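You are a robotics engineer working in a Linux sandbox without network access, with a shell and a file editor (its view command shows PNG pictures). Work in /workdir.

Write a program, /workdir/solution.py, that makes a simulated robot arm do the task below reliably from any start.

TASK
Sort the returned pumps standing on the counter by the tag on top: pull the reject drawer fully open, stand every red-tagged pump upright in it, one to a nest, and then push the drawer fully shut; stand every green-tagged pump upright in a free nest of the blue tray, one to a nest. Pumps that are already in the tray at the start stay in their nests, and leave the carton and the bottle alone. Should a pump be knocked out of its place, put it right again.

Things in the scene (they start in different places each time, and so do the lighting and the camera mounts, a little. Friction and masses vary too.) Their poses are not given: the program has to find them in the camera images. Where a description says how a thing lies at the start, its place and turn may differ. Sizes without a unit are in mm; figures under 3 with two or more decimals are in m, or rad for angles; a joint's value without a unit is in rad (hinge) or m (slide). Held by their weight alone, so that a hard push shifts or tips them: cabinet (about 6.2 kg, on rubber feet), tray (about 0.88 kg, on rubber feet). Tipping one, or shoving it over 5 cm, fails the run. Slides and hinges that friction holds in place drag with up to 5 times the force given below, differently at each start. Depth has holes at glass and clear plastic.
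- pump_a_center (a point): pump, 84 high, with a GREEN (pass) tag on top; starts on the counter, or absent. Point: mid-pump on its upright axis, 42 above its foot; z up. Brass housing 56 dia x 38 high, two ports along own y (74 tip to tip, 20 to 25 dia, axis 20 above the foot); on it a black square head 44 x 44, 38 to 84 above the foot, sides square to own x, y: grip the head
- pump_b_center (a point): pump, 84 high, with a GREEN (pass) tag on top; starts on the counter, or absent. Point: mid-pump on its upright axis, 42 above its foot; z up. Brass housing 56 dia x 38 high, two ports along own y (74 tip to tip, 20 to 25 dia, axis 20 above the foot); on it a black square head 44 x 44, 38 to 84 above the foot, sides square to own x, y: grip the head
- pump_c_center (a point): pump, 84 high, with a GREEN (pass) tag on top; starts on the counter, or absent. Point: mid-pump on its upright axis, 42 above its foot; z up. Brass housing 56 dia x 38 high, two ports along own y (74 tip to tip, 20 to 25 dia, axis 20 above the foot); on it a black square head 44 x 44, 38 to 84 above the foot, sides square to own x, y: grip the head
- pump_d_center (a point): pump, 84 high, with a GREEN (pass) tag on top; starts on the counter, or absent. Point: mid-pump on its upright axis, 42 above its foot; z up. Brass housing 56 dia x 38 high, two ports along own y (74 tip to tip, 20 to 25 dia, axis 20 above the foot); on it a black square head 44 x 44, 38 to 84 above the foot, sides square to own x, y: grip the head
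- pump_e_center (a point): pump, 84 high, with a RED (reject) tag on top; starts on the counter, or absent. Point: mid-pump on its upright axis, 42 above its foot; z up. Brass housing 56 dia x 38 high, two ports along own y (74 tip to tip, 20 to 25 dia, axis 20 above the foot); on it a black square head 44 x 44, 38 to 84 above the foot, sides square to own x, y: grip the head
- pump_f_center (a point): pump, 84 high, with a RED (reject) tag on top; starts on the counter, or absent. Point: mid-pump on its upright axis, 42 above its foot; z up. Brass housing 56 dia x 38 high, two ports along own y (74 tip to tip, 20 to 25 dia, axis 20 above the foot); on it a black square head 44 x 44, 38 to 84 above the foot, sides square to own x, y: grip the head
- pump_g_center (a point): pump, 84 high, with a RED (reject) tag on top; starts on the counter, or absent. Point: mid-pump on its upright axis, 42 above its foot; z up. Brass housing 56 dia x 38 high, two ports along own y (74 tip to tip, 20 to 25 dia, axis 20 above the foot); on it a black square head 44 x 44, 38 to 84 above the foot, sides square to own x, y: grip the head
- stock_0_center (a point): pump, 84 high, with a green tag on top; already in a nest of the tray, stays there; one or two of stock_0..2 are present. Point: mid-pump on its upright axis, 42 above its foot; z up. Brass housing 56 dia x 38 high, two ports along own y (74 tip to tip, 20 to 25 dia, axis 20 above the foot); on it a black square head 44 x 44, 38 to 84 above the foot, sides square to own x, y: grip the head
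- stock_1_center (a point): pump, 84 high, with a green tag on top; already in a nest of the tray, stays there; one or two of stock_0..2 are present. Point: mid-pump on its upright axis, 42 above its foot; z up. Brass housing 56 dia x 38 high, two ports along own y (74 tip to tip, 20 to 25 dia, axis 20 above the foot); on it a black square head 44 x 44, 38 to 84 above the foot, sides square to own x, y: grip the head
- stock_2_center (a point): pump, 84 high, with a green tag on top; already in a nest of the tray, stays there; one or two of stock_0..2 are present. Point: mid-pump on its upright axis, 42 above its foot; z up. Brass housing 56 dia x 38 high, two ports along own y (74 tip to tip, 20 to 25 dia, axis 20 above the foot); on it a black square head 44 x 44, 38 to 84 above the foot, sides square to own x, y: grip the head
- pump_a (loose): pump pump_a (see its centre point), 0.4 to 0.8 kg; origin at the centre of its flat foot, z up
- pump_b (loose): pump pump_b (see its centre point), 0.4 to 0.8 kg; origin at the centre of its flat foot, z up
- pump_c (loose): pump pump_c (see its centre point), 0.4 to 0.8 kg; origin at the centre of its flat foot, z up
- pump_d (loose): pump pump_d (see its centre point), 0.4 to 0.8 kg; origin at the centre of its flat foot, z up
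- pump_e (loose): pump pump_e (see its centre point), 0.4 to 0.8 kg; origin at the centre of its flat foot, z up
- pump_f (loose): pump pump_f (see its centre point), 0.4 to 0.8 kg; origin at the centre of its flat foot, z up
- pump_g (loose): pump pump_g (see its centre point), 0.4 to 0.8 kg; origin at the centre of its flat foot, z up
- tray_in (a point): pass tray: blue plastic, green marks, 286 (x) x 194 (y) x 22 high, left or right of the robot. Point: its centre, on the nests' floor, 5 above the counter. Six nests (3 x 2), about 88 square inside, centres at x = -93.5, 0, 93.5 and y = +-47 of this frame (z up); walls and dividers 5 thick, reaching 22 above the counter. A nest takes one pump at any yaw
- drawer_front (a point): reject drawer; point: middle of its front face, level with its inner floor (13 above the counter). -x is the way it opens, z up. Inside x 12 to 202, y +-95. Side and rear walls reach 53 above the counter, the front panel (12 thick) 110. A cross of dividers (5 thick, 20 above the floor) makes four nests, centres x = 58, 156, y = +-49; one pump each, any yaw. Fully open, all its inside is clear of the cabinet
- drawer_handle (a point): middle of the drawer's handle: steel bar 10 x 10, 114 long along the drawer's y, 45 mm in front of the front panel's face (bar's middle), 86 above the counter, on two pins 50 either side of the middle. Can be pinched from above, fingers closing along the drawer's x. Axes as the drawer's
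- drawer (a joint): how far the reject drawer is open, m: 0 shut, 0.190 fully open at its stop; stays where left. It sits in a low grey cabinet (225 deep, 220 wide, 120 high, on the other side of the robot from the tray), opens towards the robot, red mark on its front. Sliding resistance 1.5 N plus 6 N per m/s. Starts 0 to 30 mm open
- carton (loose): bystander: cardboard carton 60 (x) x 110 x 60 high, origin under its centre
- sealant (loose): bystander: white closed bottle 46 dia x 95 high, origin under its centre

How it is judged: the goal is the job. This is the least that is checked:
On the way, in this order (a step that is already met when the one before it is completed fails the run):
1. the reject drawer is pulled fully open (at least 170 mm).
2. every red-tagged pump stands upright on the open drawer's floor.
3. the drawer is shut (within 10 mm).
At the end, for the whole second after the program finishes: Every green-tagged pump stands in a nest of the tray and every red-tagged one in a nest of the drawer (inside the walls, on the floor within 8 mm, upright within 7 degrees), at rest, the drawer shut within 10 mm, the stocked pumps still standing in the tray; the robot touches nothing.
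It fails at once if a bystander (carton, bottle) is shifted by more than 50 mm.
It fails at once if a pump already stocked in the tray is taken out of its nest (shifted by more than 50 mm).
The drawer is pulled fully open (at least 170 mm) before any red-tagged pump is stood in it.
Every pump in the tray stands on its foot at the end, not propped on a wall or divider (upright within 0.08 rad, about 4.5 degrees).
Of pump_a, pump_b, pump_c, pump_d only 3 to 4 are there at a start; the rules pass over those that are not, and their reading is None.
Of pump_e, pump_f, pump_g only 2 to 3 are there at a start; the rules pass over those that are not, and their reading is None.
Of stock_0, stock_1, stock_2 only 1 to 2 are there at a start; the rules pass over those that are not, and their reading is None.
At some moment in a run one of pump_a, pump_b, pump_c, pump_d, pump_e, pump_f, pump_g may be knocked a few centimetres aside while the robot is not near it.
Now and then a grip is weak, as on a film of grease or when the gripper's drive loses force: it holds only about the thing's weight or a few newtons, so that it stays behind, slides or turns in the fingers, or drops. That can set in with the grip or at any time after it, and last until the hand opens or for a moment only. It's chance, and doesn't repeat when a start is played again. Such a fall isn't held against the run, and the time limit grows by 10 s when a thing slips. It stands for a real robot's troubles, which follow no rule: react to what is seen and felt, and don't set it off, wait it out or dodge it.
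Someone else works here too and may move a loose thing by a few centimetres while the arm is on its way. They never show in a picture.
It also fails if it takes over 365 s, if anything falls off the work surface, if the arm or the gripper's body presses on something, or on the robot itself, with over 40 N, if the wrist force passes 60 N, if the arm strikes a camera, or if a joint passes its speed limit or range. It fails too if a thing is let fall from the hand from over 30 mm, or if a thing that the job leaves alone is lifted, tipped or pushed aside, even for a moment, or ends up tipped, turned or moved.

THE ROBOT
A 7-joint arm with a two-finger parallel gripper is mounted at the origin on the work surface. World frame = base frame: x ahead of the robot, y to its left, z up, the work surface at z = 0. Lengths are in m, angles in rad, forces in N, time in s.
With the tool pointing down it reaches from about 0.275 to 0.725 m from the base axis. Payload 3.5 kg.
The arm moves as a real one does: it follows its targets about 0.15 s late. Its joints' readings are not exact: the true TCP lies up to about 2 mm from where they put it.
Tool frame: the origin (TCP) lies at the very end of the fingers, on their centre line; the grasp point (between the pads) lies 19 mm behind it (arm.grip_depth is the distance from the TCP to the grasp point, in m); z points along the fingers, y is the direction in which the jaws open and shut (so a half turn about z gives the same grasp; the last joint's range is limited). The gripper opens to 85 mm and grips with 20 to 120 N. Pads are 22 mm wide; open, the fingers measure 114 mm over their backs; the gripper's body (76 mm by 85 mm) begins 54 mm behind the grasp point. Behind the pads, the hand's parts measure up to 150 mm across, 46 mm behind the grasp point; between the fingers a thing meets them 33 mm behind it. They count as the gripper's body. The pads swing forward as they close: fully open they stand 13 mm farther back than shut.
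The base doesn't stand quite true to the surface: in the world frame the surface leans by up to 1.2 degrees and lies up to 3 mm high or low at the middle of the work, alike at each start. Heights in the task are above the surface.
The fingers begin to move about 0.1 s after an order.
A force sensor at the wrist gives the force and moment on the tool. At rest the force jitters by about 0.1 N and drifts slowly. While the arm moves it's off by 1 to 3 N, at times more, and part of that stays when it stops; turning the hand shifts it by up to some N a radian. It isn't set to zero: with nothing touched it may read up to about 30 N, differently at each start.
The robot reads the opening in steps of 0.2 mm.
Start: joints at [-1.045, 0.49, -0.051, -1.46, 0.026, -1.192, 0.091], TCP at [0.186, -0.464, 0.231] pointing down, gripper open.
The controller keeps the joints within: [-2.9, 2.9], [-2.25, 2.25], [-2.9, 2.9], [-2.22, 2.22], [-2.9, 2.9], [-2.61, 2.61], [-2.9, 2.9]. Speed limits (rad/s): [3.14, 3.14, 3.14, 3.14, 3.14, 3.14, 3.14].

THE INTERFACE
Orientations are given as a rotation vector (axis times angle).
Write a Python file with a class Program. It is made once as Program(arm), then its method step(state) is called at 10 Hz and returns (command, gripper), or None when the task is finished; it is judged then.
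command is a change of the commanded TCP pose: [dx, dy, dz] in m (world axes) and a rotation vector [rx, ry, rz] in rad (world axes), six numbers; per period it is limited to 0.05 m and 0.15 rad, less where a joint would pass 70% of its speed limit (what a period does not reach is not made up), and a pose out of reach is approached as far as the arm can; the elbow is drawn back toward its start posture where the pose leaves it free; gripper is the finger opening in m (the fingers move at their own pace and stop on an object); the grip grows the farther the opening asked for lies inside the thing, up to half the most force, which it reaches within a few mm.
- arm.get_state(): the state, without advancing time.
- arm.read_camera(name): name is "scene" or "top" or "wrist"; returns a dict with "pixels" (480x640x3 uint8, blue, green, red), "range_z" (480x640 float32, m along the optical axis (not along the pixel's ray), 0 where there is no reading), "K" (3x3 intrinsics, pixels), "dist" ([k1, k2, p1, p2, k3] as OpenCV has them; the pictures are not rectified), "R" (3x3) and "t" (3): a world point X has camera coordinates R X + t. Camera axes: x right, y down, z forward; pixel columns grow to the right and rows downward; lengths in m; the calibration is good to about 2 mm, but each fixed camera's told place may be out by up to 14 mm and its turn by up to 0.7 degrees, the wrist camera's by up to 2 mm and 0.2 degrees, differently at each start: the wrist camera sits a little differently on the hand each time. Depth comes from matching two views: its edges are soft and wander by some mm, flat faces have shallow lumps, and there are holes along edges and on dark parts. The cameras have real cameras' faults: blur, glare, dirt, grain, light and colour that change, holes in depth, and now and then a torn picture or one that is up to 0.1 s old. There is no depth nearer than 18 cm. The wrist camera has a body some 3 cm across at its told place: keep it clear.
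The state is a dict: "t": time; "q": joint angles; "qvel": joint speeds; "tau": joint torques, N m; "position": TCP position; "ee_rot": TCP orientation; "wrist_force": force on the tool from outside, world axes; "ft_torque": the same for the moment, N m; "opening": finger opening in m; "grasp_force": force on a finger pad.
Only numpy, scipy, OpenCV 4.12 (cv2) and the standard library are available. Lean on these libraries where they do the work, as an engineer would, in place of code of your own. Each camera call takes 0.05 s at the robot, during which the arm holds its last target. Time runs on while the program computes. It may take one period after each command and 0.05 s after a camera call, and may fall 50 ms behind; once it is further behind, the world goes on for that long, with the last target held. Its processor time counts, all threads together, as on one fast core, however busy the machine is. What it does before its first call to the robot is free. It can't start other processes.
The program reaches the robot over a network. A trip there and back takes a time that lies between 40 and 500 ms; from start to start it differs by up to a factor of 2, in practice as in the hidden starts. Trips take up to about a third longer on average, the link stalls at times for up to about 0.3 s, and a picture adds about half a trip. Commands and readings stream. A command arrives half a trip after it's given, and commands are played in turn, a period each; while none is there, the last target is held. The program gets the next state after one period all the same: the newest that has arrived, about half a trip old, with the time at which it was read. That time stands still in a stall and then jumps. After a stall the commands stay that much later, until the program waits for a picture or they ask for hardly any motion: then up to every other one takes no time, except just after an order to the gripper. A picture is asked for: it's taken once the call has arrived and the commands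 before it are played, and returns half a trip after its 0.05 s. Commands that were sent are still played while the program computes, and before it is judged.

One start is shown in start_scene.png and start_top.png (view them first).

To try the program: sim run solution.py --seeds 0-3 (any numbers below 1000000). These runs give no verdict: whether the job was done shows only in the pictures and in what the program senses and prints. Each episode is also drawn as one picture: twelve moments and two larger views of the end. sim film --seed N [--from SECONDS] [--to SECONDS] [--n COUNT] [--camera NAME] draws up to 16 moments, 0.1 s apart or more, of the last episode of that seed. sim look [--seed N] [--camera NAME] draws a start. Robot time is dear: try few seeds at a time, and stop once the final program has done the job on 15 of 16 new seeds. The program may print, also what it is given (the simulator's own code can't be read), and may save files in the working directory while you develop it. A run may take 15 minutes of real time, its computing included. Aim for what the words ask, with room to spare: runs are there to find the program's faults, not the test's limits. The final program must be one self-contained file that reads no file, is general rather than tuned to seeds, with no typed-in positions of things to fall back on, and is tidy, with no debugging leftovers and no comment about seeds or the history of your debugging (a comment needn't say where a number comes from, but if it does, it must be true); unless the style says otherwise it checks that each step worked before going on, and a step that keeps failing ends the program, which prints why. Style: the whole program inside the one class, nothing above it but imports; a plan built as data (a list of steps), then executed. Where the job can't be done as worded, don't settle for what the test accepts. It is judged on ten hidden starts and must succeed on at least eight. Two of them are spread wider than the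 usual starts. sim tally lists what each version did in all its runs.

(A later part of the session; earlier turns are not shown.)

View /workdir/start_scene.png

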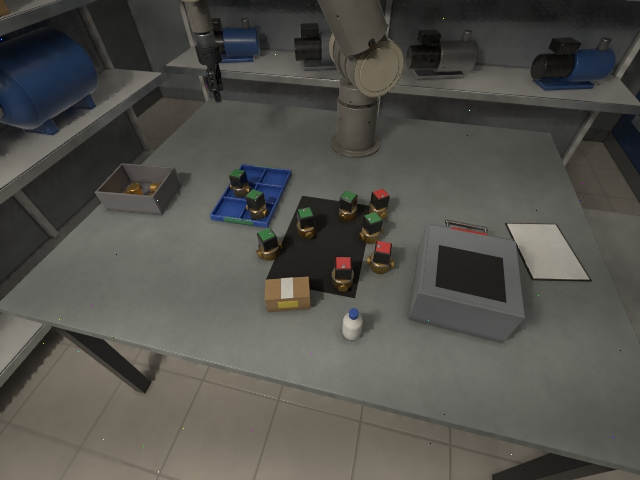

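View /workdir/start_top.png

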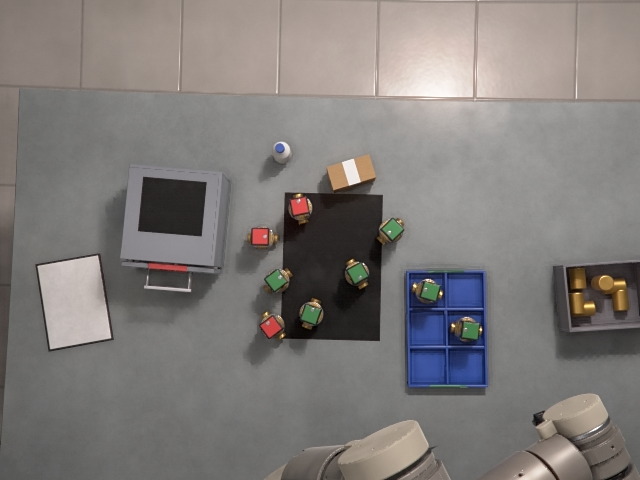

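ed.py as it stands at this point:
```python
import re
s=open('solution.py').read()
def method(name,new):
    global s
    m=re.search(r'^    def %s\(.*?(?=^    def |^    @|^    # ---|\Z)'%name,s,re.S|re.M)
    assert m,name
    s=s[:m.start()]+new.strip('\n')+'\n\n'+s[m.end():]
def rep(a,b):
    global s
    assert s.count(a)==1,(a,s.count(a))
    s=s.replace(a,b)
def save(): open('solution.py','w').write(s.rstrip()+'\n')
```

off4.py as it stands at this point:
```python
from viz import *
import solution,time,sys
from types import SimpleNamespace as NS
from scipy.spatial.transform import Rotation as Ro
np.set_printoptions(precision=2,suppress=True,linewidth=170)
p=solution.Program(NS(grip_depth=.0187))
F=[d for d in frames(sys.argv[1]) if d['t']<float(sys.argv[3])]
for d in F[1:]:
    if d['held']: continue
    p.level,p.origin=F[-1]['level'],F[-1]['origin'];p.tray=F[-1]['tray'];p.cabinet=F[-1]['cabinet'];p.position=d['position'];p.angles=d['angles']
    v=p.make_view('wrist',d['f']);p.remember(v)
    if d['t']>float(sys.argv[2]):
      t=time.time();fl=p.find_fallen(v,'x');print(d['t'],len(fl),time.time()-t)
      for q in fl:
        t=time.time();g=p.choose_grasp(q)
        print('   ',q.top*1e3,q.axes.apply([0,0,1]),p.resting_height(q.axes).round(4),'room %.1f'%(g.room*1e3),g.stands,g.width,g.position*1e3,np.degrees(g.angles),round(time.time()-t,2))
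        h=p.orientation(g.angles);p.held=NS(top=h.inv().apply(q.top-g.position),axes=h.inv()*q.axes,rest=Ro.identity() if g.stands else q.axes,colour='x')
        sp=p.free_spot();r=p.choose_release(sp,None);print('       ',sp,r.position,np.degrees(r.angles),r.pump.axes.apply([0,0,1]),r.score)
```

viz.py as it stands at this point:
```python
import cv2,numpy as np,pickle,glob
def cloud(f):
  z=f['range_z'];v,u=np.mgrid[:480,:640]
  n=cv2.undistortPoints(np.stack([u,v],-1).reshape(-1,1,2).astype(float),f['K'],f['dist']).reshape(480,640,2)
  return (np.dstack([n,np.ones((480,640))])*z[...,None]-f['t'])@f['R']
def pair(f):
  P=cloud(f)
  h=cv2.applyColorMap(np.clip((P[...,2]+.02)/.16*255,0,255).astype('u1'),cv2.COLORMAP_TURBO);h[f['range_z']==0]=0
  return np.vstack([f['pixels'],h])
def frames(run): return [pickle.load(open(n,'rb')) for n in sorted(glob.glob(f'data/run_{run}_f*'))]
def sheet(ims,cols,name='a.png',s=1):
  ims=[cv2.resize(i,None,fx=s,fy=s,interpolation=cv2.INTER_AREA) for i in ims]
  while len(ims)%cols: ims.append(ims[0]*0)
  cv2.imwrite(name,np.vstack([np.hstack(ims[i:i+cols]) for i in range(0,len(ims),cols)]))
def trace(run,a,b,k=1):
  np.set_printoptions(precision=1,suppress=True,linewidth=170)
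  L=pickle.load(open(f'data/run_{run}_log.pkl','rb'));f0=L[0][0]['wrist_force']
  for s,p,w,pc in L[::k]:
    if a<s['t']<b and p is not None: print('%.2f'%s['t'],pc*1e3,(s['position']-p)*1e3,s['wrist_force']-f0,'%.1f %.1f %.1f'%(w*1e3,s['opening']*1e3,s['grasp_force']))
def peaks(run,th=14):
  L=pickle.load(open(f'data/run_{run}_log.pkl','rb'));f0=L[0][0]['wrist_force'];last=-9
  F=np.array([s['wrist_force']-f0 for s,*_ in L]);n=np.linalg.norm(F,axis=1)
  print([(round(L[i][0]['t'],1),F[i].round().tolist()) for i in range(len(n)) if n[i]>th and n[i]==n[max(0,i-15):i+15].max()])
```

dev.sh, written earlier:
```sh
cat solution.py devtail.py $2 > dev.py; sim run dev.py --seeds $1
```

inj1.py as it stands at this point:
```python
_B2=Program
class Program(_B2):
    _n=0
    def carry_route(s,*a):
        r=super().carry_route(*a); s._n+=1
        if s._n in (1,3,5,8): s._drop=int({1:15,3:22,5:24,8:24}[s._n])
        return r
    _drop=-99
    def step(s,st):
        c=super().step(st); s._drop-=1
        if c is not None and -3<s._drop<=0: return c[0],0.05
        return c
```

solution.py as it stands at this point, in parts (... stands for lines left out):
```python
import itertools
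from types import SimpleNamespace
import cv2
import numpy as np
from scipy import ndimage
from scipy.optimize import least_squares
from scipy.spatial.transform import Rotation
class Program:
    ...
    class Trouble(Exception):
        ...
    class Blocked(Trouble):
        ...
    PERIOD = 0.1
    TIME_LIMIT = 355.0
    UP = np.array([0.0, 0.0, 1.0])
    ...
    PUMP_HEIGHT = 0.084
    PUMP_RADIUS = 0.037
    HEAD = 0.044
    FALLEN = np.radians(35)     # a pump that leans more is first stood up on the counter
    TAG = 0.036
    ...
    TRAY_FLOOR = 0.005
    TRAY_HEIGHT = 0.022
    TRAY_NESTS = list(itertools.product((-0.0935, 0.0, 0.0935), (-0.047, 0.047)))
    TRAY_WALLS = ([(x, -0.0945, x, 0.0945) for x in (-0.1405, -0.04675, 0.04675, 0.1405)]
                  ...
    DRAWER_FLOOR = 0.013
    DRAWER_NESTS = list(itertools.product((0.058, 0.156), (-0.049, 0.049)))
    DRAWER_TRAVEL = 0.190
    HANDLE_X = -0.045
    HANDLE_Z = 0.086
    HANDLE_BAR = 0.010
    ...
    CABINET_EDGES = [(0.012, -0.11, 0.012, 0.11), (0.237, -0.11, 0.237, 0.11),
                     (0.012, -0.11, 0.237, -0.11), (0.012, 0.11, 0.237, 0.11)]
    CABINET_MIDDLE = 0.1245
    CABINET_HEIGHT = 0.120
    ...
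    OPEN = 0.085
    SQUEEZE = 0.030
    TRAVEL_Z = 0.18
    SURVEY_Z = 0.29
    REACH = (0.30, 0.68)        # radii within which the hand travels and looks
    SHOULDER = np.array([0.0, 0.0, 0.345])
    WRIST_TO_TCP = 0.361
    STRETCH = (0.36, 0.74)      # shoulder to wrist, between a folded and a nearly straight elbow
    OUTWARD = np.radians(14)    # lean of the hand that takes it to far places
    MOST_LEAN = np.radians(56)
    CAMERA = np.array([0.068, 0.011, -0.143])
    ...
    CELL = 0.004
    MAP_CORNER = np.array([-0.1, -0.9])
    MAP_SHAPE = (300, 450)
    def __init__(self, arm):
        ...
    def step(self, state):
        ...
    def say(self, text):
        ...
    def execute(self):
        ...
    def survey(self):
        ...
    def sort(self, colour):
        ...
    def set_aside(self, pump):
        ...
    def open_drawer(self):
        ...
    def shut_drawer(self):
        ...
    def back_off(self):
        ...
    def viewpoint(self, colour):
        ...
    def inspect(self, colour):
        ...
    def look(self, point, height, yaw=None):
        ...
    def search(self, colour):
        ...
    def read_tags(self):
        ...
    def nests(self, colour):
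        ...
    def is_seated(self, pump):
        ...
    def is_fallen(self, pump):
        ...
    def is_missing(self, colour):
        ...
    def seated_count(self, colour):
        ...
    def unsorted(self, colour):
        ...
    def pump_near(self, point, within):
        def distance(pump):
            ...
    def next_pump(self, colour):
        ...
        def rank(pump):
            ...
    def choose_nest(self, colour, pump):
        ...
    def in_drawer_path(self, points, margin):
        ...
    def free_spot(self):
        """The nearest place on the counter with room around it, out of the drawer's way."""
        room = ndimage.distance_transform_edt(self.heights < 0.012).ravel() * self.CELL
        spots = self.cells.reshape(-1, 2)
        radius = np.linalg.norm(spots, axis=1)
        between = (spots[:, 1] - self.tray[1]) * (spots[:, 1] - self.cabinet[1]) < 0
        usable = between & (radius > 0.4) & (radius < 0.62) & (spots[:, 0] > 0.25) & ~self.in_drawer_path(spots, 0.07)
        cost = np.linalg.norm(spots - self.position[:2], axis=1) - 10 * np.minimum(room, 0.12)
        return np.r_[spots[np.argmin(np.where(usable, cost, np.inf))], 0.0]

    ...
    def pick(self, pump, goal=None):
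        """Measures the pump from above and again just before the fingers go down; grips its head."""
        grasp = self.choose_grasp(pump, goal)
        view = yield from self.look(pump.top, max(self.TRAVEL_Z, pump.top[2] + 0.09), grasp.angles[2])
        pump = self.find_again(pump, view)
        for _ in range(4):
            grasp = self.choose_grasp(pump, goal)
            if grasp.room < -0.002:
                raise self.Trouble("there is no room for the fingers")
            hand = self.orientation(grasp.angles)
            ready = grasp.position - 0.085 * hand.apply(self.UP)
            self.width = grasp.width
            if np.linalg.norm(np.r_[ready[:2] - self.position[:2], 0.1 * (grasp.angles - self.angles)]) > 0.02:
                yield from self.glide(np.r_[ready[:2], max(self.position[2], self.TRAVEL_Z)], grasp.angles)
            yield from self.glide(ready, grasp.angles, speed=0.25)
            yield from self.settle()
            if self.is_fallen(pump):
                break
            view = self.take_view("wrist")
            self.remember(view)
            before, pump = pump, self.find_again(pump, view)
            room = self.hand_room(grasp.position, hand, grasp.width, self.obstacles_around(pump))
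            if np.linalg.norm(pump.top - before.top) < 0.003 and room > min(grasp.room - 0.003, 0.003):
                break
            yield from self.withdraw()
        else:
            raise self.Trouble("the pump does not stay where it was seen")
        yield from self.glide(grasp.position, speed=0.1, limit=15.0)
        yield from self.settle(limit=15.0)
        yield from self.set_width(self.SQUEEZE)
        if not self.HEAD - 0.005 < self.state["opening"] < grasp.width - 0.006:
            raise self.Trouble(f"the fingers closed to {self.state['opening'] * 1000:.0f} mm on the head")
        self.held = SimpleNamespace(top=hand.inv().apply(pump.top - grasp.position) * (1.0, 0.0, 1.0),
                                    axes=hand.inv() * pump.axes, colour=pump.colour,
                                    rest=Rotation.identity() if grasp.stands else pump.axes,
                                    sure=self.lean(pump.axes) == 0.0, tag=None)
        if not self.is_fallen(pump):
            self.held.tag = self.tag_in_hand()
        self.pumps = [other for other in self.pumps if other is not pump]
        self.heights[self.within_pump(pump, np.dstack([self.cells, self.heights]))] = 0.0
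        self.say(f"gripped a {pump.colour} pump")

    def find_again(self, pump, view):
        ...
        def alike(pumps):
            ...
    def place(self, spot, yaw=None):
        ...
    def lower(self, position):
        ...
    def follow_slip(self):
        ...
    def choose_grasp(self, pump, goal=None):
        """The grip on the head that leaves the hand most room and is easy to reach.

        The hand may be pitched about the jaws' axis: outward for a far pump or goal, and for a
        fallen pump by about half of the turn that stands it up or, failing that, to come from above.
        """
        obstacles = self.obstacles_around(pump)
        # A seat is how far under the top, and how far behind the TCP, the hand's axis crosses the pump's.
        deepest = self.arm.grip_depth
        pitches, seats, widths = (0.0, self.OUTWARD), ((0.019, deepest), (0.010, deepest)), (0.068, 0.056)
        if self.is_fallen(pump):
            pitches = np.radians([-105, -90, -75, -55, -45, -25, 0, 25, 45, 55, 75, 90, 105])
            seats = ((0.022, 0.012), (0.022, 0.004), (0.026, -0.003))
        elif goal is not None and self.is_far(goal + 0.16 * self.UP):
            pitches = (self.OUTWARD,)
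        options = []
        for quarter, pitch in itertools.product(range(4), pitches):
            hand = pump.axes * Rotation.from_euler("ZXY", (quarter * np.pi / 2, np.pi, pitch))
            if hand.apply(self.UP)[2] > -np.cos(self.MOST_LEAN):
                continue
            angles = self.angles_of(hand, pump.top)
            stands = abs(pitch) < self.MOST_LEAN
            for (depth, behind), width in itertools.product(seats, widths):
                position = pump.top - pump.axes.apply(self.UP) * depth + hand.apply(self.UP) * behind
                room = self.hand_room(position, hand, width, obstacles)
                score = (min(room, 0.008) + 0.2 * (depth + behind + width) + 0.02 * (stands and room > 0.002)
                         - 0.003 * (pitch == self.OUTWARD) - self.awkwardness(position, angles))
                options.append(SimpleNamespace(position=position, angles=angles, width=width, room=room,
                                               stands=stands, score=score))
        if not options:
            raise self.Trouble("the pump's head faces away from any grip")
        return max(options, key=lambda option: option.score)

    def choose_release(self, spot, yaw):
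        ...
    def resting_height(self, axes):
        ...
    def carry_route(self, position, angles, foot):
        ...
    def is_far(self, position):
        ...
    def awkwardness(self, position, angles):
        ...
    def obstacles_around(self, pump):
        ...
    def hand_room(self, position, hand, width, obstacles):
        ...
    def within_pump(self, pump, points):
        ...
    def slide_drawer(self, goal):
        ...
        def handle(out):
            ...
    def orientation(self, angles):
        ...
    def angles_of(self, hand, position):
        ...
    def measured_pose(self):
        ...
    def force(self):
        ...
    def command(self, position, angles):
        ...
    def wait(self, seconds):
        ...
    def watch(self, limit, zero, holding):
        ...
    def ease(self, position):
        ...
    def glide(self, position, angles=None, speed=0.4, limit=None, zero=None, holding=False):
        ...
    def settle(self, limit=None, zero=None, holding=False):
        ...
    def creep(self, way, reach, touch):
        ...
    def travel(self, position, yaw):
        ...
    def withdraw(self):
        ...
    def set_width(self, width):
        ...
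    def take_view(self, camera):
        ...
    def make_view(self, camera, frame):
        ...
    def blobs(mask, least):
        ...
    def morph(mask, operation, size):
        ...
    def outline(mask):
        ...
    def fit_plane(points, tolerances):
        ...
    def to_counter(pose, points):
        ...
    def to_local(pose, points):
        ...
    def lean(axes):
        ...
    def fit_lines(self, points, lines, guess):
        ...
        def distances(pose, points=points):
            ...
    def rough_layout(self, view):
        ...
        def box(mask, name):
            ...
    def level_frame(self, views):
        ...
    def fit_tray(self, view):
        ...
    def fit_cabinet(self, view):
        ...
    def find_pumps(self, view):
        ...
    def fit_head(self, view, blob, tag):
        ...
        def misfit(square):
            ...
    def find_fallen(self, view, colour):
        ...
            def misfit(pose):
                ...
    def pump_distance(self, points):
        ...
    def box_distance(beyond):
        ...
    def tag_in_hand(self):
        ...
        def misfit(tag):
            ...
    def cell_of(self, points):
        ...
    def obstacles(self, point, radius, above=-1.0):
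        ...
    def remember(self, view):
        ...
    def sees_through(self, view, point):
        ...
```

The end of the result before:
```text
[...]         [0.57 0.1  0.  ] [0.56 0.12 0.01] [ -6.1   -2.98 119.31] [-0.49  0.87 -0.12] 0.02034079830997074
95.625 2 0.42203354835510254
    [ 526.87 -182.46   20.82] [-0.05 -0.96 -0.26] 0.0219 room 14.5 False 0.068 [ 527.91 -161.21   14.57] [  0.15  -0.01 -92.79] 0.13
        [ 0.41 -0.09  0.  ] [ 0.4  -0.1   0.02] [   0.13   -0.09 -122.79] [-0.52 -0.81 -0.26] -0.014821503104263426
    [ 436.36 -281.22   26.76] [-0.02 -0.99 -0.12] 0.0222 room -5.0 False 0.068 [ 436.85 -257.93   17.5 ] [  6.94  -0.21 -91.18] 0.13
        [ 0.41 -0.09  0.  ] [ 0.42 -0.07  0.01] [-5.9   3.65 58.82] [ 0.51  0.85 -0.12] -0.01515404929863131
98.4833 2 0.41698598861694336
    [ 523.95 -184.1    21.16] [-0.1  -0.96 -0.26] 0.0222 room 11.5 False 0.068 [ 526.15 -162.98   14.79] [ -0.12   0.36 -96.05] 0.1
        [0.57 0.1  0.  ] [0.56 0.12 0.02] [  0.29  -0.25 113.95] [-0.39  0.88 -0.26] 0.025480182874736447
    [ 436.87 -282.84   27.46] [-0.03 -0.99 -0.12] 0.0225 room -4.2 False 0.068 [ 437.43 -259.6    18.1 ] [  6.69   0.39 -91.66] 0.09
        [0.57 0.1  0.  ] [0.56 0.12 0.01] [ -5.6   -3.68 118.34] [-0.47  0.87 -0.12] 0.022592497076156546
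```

```bash
cd /workdir; python3 - <<'E'
from ed import *
rep("(radius > 0.4) & (radius < 0.62)","(radius > 0.47) & (radius < 0.63)")
rep('''            seats = ((0.022, 0.012), (0.022, 0.004), (0.026, -0.003))
''','''            seats, widths = ((0.022, 0.012), (0.022, 0.004), (0.024, -0.005)), (0.066, 0.053)
''')
rep("if grasp.room < -0.002:","if grasp.room < -0.003:")
rep("score = (min(room, 0.008) + 0.2","score = (min(room, 0.008) + 3.0 * min(room, 0.0) + 0.2")
rep(" + width) + 0.02 * (stands and room > 0.002)\n                         - 0.003"," + width)\n                         + 0.02 * (stands and room > 0.002)\n                         - 0.003")
save()
E
python3 off4.py 558037 80 99 | grep room; sed -i 's/in (1,3,5,8): s._drop=int({1:15,3:22,5:24,8:24}/in (2,5,10): s._drop=int({2:24,5:27,10:26}/' inj1.py; rm data/run_558037*;  sh dev.sh 4-5 inj1.py
```

```text
    [ 527.04 -182.36   20.91] [-0.04 -0.96 -0.26] 0.022 room 13.9 False 0.066 [ 528.07 -161.14   14.6 ] [ -0.    -0.22 -92.71] 0.13
    [ 436.26 -280.82   26.93] [-0.03 -0.99 -0.12] 0.0225 room -0.2 False 0.053 [ 436.84 -258.51   25.51] [  6.67   0.06 -91.53] 0.13
    [ 525.09 -183.28   21.02] [-0.07 -0.96 -0.26] 0.0218 room 13.8 False 0.066 [ 526.67 -162.07   14.77] [  0.18   0.18 -94.32] 0.13
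    [ 437.67 -282.17   27.26] [-0.01 -0.99 -0.12] 0.0225 room 0.2 False 0.053 [ 437.91 -259.85   25.84] [  6.66  -0.43 -90.58] 0.14
    [ 527.94 -184.27   21.21] [-0.04 -0.97 -0.26] 0.0222 room 13.1 False 0.066 [ 528.86 -163.06   14.85] [ -0.16   0.2  -92.54] 0.13
    [ 437.62 -282.68   27.25] [-0.02 -0.99 -0.12] 0.0223 room 0.7 False 0.053 [ 438.03 -260.36   25.92] [  6.89  -0.26 -91.06] 0.13
    [ 523.26 -182.01   20.94] [-0.1  -0.96 -0.26] 0.022 room 12.2 False 0.066 [ 525.48 -160.87   14.64] [  0.05   0.31 -96.1 ] 0.13
    [ 435.47 -281.28   26.92] [-0.04 -0.99 -0.12] 0.0225 room -0.5 False 0.053 [ 436.34 -258.98   25.49] [  6.64   0.1  -92.27] 0.13
    [ 528.01 -184.37   21.04] [-0.04 -0.97 -0.26] 0.022 room 13.0 False 0.066 [ 528.99 -163.14   14.73] [ -0.03  -0.42 -92.5 ] 0.12
    [ 437.85 -282.93   27.29] [-0.01 -0.99 -0.12] 0.0224 room 0.3 False 0.053 [ 438.14 -260.61   25.92] [  6.78  -0.47 -90.69] 0.14
    [ 526.87 -182.46   20.82] [-0.05 -0.96 -0.26] 0.0219 room 14.5 False 0.066 [ 527.91 -161.21   14.57] [  0.15  -0.01 -92.79] 0.13
    [ 436.36 -281.22   26.76] [-0.02 -0.99 -0.12] 0.0222 room -0.6 False 0.053 [ 436.82 -258.9    25.45] [  6.94  -0.21 -91.18] 0.13
    [ 523.95 -184.1    21.16] [-0.1  -0.96 -0.26] 0.0222 room 11.5 False 0.066 [ 526.15 -162.98   14.79] [ -0.12   0.36 -96.05] 0.13
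    [ 436.87 -282.84   27.46] [-0.03 -0.99 -0.12] 0.0225 room 0.9 False 0.053 [ 437.49 -260.53   26.05] [  6.69   0.39 -91.66] 0.13
seed 4: ran (120.02 s, 2.52 s of it while the program computed)
  peaks (forces smoothed over 0.04 s; joint_speed as a share of its limit): {'wrist_N': 11.0, 'joint_speed': 0.7}
  printed:
    data/run_558037
    [  9.0 s] tray [ 448.8 -281.    -2.3] (2.7 3.3 1.7|0.0) (2.3 2.9 1.0|0.0)
    [  9.0 s] cab [627.9 372.5  -2.8] out 28.0
    [ 11.4 s] pumps: {'green': 6, 'red': 3}, of which 2 in the tray
    [ 11.4 s] done: survey the counter
    [ 13.8 s] tray [ 448.8 -281.    -2.1] 
    [ 19.7 s] gripped a green pump
    [ 29.4 s] tray [ 448.7 -281.2   -2.2] (0.7 0.2 0.9|0.0)
    [ 36.1 s] gripped a green pump
    [ 39.6 s] trouble (stand the green pumps in the tray): the pump slipped out of the fingers
    [ 41.9 s] tray [ 449.6 -281.7   -2.2] (-0.2 0.6 0.9|0.0)
    [ 53.1 s] trouble (stand the green pumps in the tray): the arm stays 21 mm short of its target
    [ 58.6 s] tray [ 450.5 -281.    -2.2] (-0.1 0.5 1.6|0.0)
    [ 68.0 s] trouble (stand the green pumps in the tray): the arm stays 26 mm short of its target
    [ 76.0 s] tray [ 449.6 -281.5   -2.1] (0.1 0.1 0.8|0.0)
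    [ 87.0 s] trouble (stand the green pumps in the tray): the arm stays 24 mm short of its target
    [ 92.7 s] tray [ 449.9 -281.4   -2.1] (0.1 0.4 0.8|0.0)
    [101.9 s] trouble (stand the green pumps in the tray): the arm stays 24 mm short of its target
    [107.5 s] tray [ 450.5 -281.    -2.2] (0.2 0.5 1.6|0.0)
    [117.0 s] trouble (stand the green pumps in the tray): the arm stays 25 mm short of its target
    [118.6 s] giving up, cannot stand the green pumps in the tray: the arm stays 25 mm short of its target
seed 5: ran (220.54 s, 1.53 s of it while the program computed)
  peaks (forces smoothed over 0.04 s; joint_speed as a share of its limit): {'wrist_N': 23.36, 'joint_speed': 0.53}; upsets: ['pump_g knocked at 64.9 s']
  printed:
    data/run_85853
    [  9.0 s] tray [602.1 324.1  -3.3] (3.7 3.0 1.9|0.0)
    [  9.0 s] cab [ 533.5 -250.9   -1.8] out 20.7
    [ 11.5 s] pumps: {'green': 4, 'red': 2}, of which 1 in the tray
    [ 11.5 s] done: survey the counter
    [ 13.6 s] tray [602.1 324.   -3.3] 
    [ 20.3 s] gripped a green pump
    [ 31.2 s] tray [602.1 324.2  -3.3] (0.6 -0.5 1.7|0.0)
    [ 38.3 s] gripped a green pump
    [ 39.2 s] trouble (stand the green pumps in the tray): the pump slipped out of the fingers
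    [ 42.2 s] tray [602.1 324.   -3.3] (0.4 0.1 1.7|0.0)
    [ 51.0 s] gripped a green pump
    [ 51.8 s] trouble (stand the green pumps in the tray): the pump slipped out of the fingers
    [ 54.8 s] tray [602.1 324.   -3.2] (0.6 0.1 1.7|0.0)
    [ 63.8 s] gripped a green pump
    [ 75.9 s] tray [602.  324.1  -3.3] (1.6 -0.6 1.5|0.0) (1.0 -0.7 1.7|0.0)
    [ 87.0 s] gripped a green pump
    [ 90.7 s] trouble (stand the green pumps in the tray): the pump slipped out of the fingers
    [ 94.9 s] tray [602.2 324.4  -3.3] (1.4 -1.1 1.4|0.0) (-0.1 -0.6 1.5|0.0)
    [105.7 s] gripped a green pump
    [123.5 s] tray [602.1 324.3  -3.2] (1.8 -0.5 1.5|0.0) (0.5 -0.5 1.6|0.0)
    [130.4 s] gripped a green pump
    [140.0 s] tray [602.  324.3  -3.2] (1.8 -1.1 1.5|0.0) (1.5 0.5 1.7|0.0) (0.8 -0.6 1.5|0.0)
    [140.0 s] done: stand the green pumps in the tray
    [143.3 s] cab [ 533.3 -251.    -1.8] out 20.5
    [159.3 s] cab [ 533.5 -251.    -1.8] out 134.8
    [159.3 s] trouble (open the drawer): the drawer is only 135 mm open
    [160.9 s] cab [ 533.7 -251.2   -1.6] out 189.2
    [160.9 s] done: open the drawer
    [162.3 s] cab [ 533.4 -251.1   -1.6] out 189.6
    [168.7 s] gripped a red pump
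    [179.7 s] cab [ 533.5 -251.6   -1.6] out 189.6
    [186.6 s] gripped a red pump
    [198.3 s] cab [ 533.5 -251.6   -1.5] out 189.7
    [198.3 s] done: stand the red pumps in the drawer
    [198.3 s] red (1.0 0.5 0.9|0.0) (1.1 -0.5 1.0|0.0)
    [215.2 s] cab [ 533.1 -251.5   -1.7] out -0.0
    [215.2 s] done: shut the drawer
    [218.7 s] tray [601.9 324.2  -3.4] (1.7 -1.0 1.3|0.0) (1.3 -0.0 1.7|0.0) (0.6 -0.9 1.5|0.0)
    [218.7 s] done: check the tray again
    [218.7 s] all pumps are sorted and the drawer is shut
seed 4 drawn, picture: /workdir/pics/film_10_4.png
seed 5 drawn, picture: /workdir/pics/film_10_5.png
2 run
```

```bash
cd /workdir; python3 -c "
from viz import *
F=[d for d in frames(558037) if not d['held'] and (40<d['t']<60)][:3]+[d for d in frames(85853) if not d['held'] and (92<d['t']<122 or 158<d['t']<162)]
print([d['t'] for d in F])
sheet([pair(d['f']) for d in F][:10],5,s=.6)
np.set_printoptions(precision=2,suppress=True,linewidth=170)
L=pickle.load(open('data/run_558037_log.pkl','rb'))
for s,p,w,pc in L[::3]:
    if 45<s['t']<59: print('%.1f'%s['t'],pc,(s['position']-p)*1e3,s['q'].round(2),abs(s['qvel']).max().round(2))
trace(85853,37.5,39.6);trace(85853,50.5,52.2);peaks(85853,12)
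"
```

View /workdir/a.png

```text
[41.9167, 43.7167, 45.7833, 94.8833, 97.25, 99.9917, 121.1833, 159.2583, 160.8833]
45.2 [ 0.5  -0.22  0.18] [-21.41 -12.6   10.38] [-0.34  0.58  0.   -1.44 -0.01 -1.13 -0.19] 0.31
45.5 [ 0.5  -0.22  0.18] [-1.58 -0.36 -0.55] [-0.32  0.6   0.03 -1.42 -0.03 -1.12 -0.24] 0.04
45.8 [ 0.5  -0.22  0.18] [-1.16 -0.22 -0.2 ] [-0.32  0.61  0.03 -1.42 -0.03 -1.12 -0.25] 0.02
46.4 [ 0.51 -0.22  0.18] [-13.69  -0.44   0.51] [-0.31  0.62  0.03 -1.39 -0.03 -1.15 -0.24] 0.48
46.7 [ 0.53 -0.22  0.18] [-18.54   1.38   0.51] [-0.32  0.77  0.11 -1.13 -0.13 -1.45 -0.17] 1.56
47.0 [ 0.53 -0.22  0.18] [-4.82 -1.14 -3.05] [-0.33  1.07  0.39 -0.6  -0.43 -1.98 -0.14] 1.87
47.3 [ 0.53 -0.22  0.15] [-2.47  1.03 11.69] [-0.42  1.17  0.92 -0.5  -0.9  -2.23 -0.11] 2.17
47.6 [ 0.53 -0.22  0.11] [-1.87  0.55 39.14] [-0.5   1.2   1.14 -0.56 -1.05 -2.27 -0.05] 0.33
47.9 [ 0.53 -0.22  0.1 ] [-1.93 -1.17 12.05] [-0.49  1.22  1.03 -0.62 -0.97 -2.17 -0.02] 0.28
48.2 [ 0.53 -0.22  0.1 ] [ -2.04   0.74 -10.89] [-0.47  1.25  0.98 -0.61 -0.94 -2.13 -0.03] 0.12
48.5 [ 0.53 -0.22  0.1 ] [ -1.41   0.23 -10.88] [-0.46  1.26  0.95 -0.59 -0.92 -2.13 -0.05] 0.06
48.8 [ 0.53 -0.22  0.1 ] [ -1.48   0.18 -11.18] [-0.45  1.26  0.94 -0.57 -0.92 -2.13 -0.06] 0.04
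49.1 [ 0.53 -0.22  0.1 ] [ -1.43   0.13 -11.22] [-0.45  1.26  0.93 -0.56 -0.91 -2.13 -0.06] 0.03
49.4 [ 0.53 -0.22  0.1 ] [-1.13  0.15 -9.56] [-0.44  1.26  0.92 -0.56 -0.91 -2.13 -0.06] 0.01
49.7 [ 0.53 -0.22  0.1 ] [ -1.41   1.17 -10.32] [-0.47  1.32  1.17 -0.49 -1.17 -2.24 -0.08] 1.99
50.0 [ 0.53 -0.22  0.1 ] [-13.59   7.21 -15.28] [-0.56  1.43  1.63 -0.54 -1.59 -2.42 -0.07] 0.36
50.3 [ 0.53 -0.22  0.1 ] [-13.88   6.09 -11.88] [-0.57  1.43  1.65 -0.55 -1.62 -2.43 -0.07] 0.03
50.6 [ 0.53 -0.22  0.1 ] [-13.82   5.69 -11.62] [-0.57  1.43  1.66 -0.55 -1.62 -2.43 -0.07] 0.0
50.9 [ 0.53 -0.22  0.1 ] [-13.79   5.7  -11.58] [-0.57  1.43  1.66 -0.55 -1.62 -2.43 -0.07] 0.0
51.2 [ 0.53 -0.22  0.1 ] [-11.53   4.86  -9.76] [-0.57  1.43  1.66 -0.55 -1.62 -2.43 -0.07] 0.0
51.5 [ 0.53 -0.22  0.1 ] [-18.17   5.3   -4.61] [-0.58  1.43  1.67 -0.55 -1.62 -2.46 -0.04] 0.13
51.8 [ 0.53 -0.22  0.1 ] [-20.47   5.73  -0.51] [-0.58  1.42  1.67 -0.55 -1.61 -2.47 -0.03] 0.01
52.1 [ 0.53 -0.22  0.1 ] [-20.56   5.85  -0.42] [-0.58  1.42  1.67 -0.55 -1.61 -2.47 -0.02] 0.0
52.4 [ 0.53 -0.22  0.1 ] [-20.59   5.81  -0.42] [-0.58  1.42  1.67 -0.55 -1.61 -2.47 -0.02] 0.0
52.7 [ 0.52 -0.21  0.1 ] [-3.22  0.91 -0.07] [-0.58  1.42  1.67 -0.55 -1.61 -2.47 -0.02] 0.0
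53.0 [ 0.53 -0.22  0.1 ] [-20.56   5.87  -0.43] [-0.58  1.42  1.67 -0.55 -1.61 -2.47 -0.02] 0.0
53.3 [ 0.51 -0.21  0.1 ] [ 0.11  0.27 -0.03] [-0.58  1.42  1.67 -0.55 -1.61 -2.47 -0.02] 0.0
53.6 [ 0.52 -0.21  0.11] [-8.44  0.22 -9.8 ] [-0.58  1.42  1.67 -0.55 -1.61 -2.47 -0.02] 0.0
53.9 [ 0.54 -0.21  0.13] [-30.59   0.65 -32.53] [-0.58  1.42  1.67 -0.55 -1.6  -2.47 -0.02] 0.07
54.2 [ 0.55 -0.21  0.15] [-27.67   6.43 -20.43] [-0.58  1.38  1.69 -0.56 -1.59 -2.5  -0.01] 0.1
54.5 [ 0.55 -0.21  0.18] [-27.78   8.12 -38.83] [-0.58  1.36  1.69 -0.56 -1.58 -2.51 -0.  ] 0.1
54.8 [ 0.54 -0.22  0.19] [-19.41  16.37 -18.38] [-0.58  1.32  1.71 -0.56 -1.56 -2.55  0.01] 0.12
55.1 [ 0.5  -0.25  0.21] [ 25.27  38.47 -35.32] [-0.52  1.32  1.79 -0.37 -1.84 -2.52 -0.22] 1.88
55.4 [ 0.46 -0.27  0.24] [ 46.51  55.38 -52.25] [-0.29  1.23  1.67  0.25 -2.05 -2.27 -0.69] 2.17
55.7 [ 0.45 -0.28  0.25] [ 13.06  33.53 -27.72] [-0.15  1.14  1.39  0.78 -1.93 -2.09 -1.07] 1.15
56.0 [ 0.45 -0.28  0.25] [ -3.72  19.36 -12.95] [-0.13  1.13  1.24  0.95 -1.8  -2.1  -1.21] 0.36
56.3 [ 0.45 -0.28  0.25] [ -3.56  19.3  -13.65] [-0.13  1.18  1.15  0.95 -1.71 -2.15 -1.21] 0.3
56.6 [ 0.45 -0.28  0.25] [ -4.86  17.95 -13.62] [-0.13  1.22  1.06  0.96 -1.63 -2.19 -1.2 ] 0.11
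56.9 [ 0.45 -0.28  0.25] [ -5.16  17.29 -13.15] [-0.13  1.25  1.    0.96 -1.57 -2.22 -1.2 ] 0.23
57.2 [ 0.45 -0.28  0.25] [ -5.3   17.1  -13.21] [-0.14  1.28  0.94  0.97 -1.51 -2.26 -1.19] 0.2
57.5 [ 0.45 -0.27  0.24] [-0.83  2.67 -2.06] [-0.14  1.3   0.89  0.98 -1.45 -2.29 -1.18] 0.18
57.8 [ 0.45 -0.28  0.25] [ -5.27  17.07 -13.16] [-0.15  1.33  0.84  0.98 -1.4  -2.32 -1.17] 0.16
58.1 [ 0.45 -0.28  0.25] [-2.54  6.87 -6.96] [-0.17  1.33  0.81  0.97 -1.35 -2.33 -1.16] 0.21
58.4 [ 0.45 -0.28  0.25] [ 0.09 -0.02  1.46] [-0.19  1.32  0.78  0.96 -1.3  -2.35 -1.15] 0.11
37.52 [716.   26.7  47.7] [0.1 0.4 0.9] [-0.8 -1.7  0.4] 30.0 68.0 0.0
37.62 [716.   26.7  47.7] [-0.   0.4  0.7] [-1.  -1.6  0.3] 30.0 68.0 0.0
37.73 [716.   26.7  47.7] [-0.2  0.4  0.4] [-0.7 -1.6  0. ] 30.0 68.0 0.0
37.82 [716.   26.7  47.7] [-0.3  0.4  0.3] [-0.7 -1.7 -0. ] 30.0 63.3 0.0
37.92 [716.   26.7  47.7] [-0.5  0.4  0.1] [-0.5 -1.5 -0. ] 30.0 47.4 0.0
38.02 [716.   26.7  47.7] [-0.3  0.6  0.3] [-1.  -1.5 -2.6] 30.0 43.3 63.3
38.12 [716.   26.7  47.7] [-0.3  0.6  0.3] [-0.5 -0.5  0.3] 30.0 43.3 63.9
38.21 [716.   26.7  47.7] [-0.3  0.6  0.2] [-0.9 -0.5  1.9] 30.0 43.7 33.6
38.30 [716.   26.7  51.8] [-0.2  0.6 -3.9] [-1.6 -0.5  1.2] 30.0 43.7 27.5
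38.70 [716.   26.7  62.9] [ -0.1   0.3 -15. ] [-1.1 -0.8 -0.9] 30.0 43.7 27.2
38.79 [716.   26.7  78.9] [ -0.1   0.2 -31. ] [-1.4 -0.8 -1.3] 30.0 43.7 27.1
38.90 [716.   26.7  97.9] [ -0.8  -0.3 -49.5] [ 0.3 -0.9 -2.8] 30.0 43.7 26.6
39.01 [716.   26.7 117.9] [ -2.2  -1.3 -62.5] [-1.3 -0.5 -2.7] 30.0 43.7 20.8
39.08 [716.   26.7 136.9] [ -1.3  -1.1 -70.4] [-0.6 -3.4 -1.3] 30.0 43.7 14.2
39.21 [716.   26.7 136.9] [  0.1   0.2 -47.5] [-1.2 -1.2  0.4] 51.0 37.0 0.0
39.31 [716.   26.7 136.9] [  0.3   1.  -29. ] [-0.8 -1.8  0.3] 51.0 30.1 0.0
39.40 [716.   26.7 136.9] [  0.5   1.2 -11.5] [-1.  -2.5  1.3] 51.0 30.1 0.0
39.50 [716.   26.7 136.9] [2.4 1.6 1.5] [-0.2 -1.5  2.1] 51.0 39.5 0.0
50.58 [715.2  29.   47.7] [-0.7  0.5 -0. ] [-2.4  3.4 21.6] 30.0 43.8 18.2
50.69 [715.2  29.   47.7] [-0.2  0.7  0.2] [-0.3 -1.1 -2.6] 30.0 43.3 64.1
50.78 [715.2  29.   47.7] [-0.3  0.6  0.2] [-1.3 -0.9 -0.1] 30.0 43.3 63.6
50.88 [715.2  29.   47.7] [-0.2  0.6  0.2] [-1.4 -0.8 -0.6] 30.0 43.3 63.7
50.98 [715.2  29.   51.8] [-0.1  0.5 -3.9] [-1.3 -0.9 -1.1] 30.0 43.3 63.7
51.30 [715.2  29.   62.7] [ -0.    0.3 -14.9] [-0.9 -1.1 -2.9] 30.0 43.3 63.5
51.42 [715.2  29.   78.6] [ -0.1   0.2 -30.8] [-1.1 -1.1 -3.4] 30.0 43.3 63.4
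51.52 [715.2  29.   97.5] [ -0.8  -0.1 -49.4] [-0.2 -1.4 -5.9] 30.0 43.3 62.8
51.62 [715.2  29.  117.3] [ -2.6  -1.1 -64.2] [-0.8 -0.6 -5.2] 30.0 43.3 61.4
51.73 [715.2  29.  136.2] [ -1.1  -1.1 -67.1] [-1.  -2.  -4.5] 30.0 42.5 61.3
51.84 [715.2  29.  136.2] [  0.1   0.5 -46.9] [-1.9 -1.2 -1.7] 49.7 35.7 0.0
51.93 [715.2  29.  136.2] [  0.7   0.5 -28.5] [-1.3 -1.   0.1] 49.7 30.1 0.0
52.03 [715.2  29.  136.2] [ 1.1  1.  -9.2] [-0.5 -0.8  1.5] 49.7 30.1 0.0
52.13 [715.2  29.  136.2] [2.7 1.2 2.3] [-1.2 -1.1  2.3] 49.7 40.8 0.0
[(50.6, [-2.0, 3.0, 22.0]), (63.4, [-2.0, 5.0, 19.0]), (155.6, [14.0, -1.0, -4.0]), (168.3, [-2.0, 5.0, 19.0]), (195.4, [-4.0, 3.0, 22.0]), (211.2, [-14.0, 0.0, 0.0])]
```

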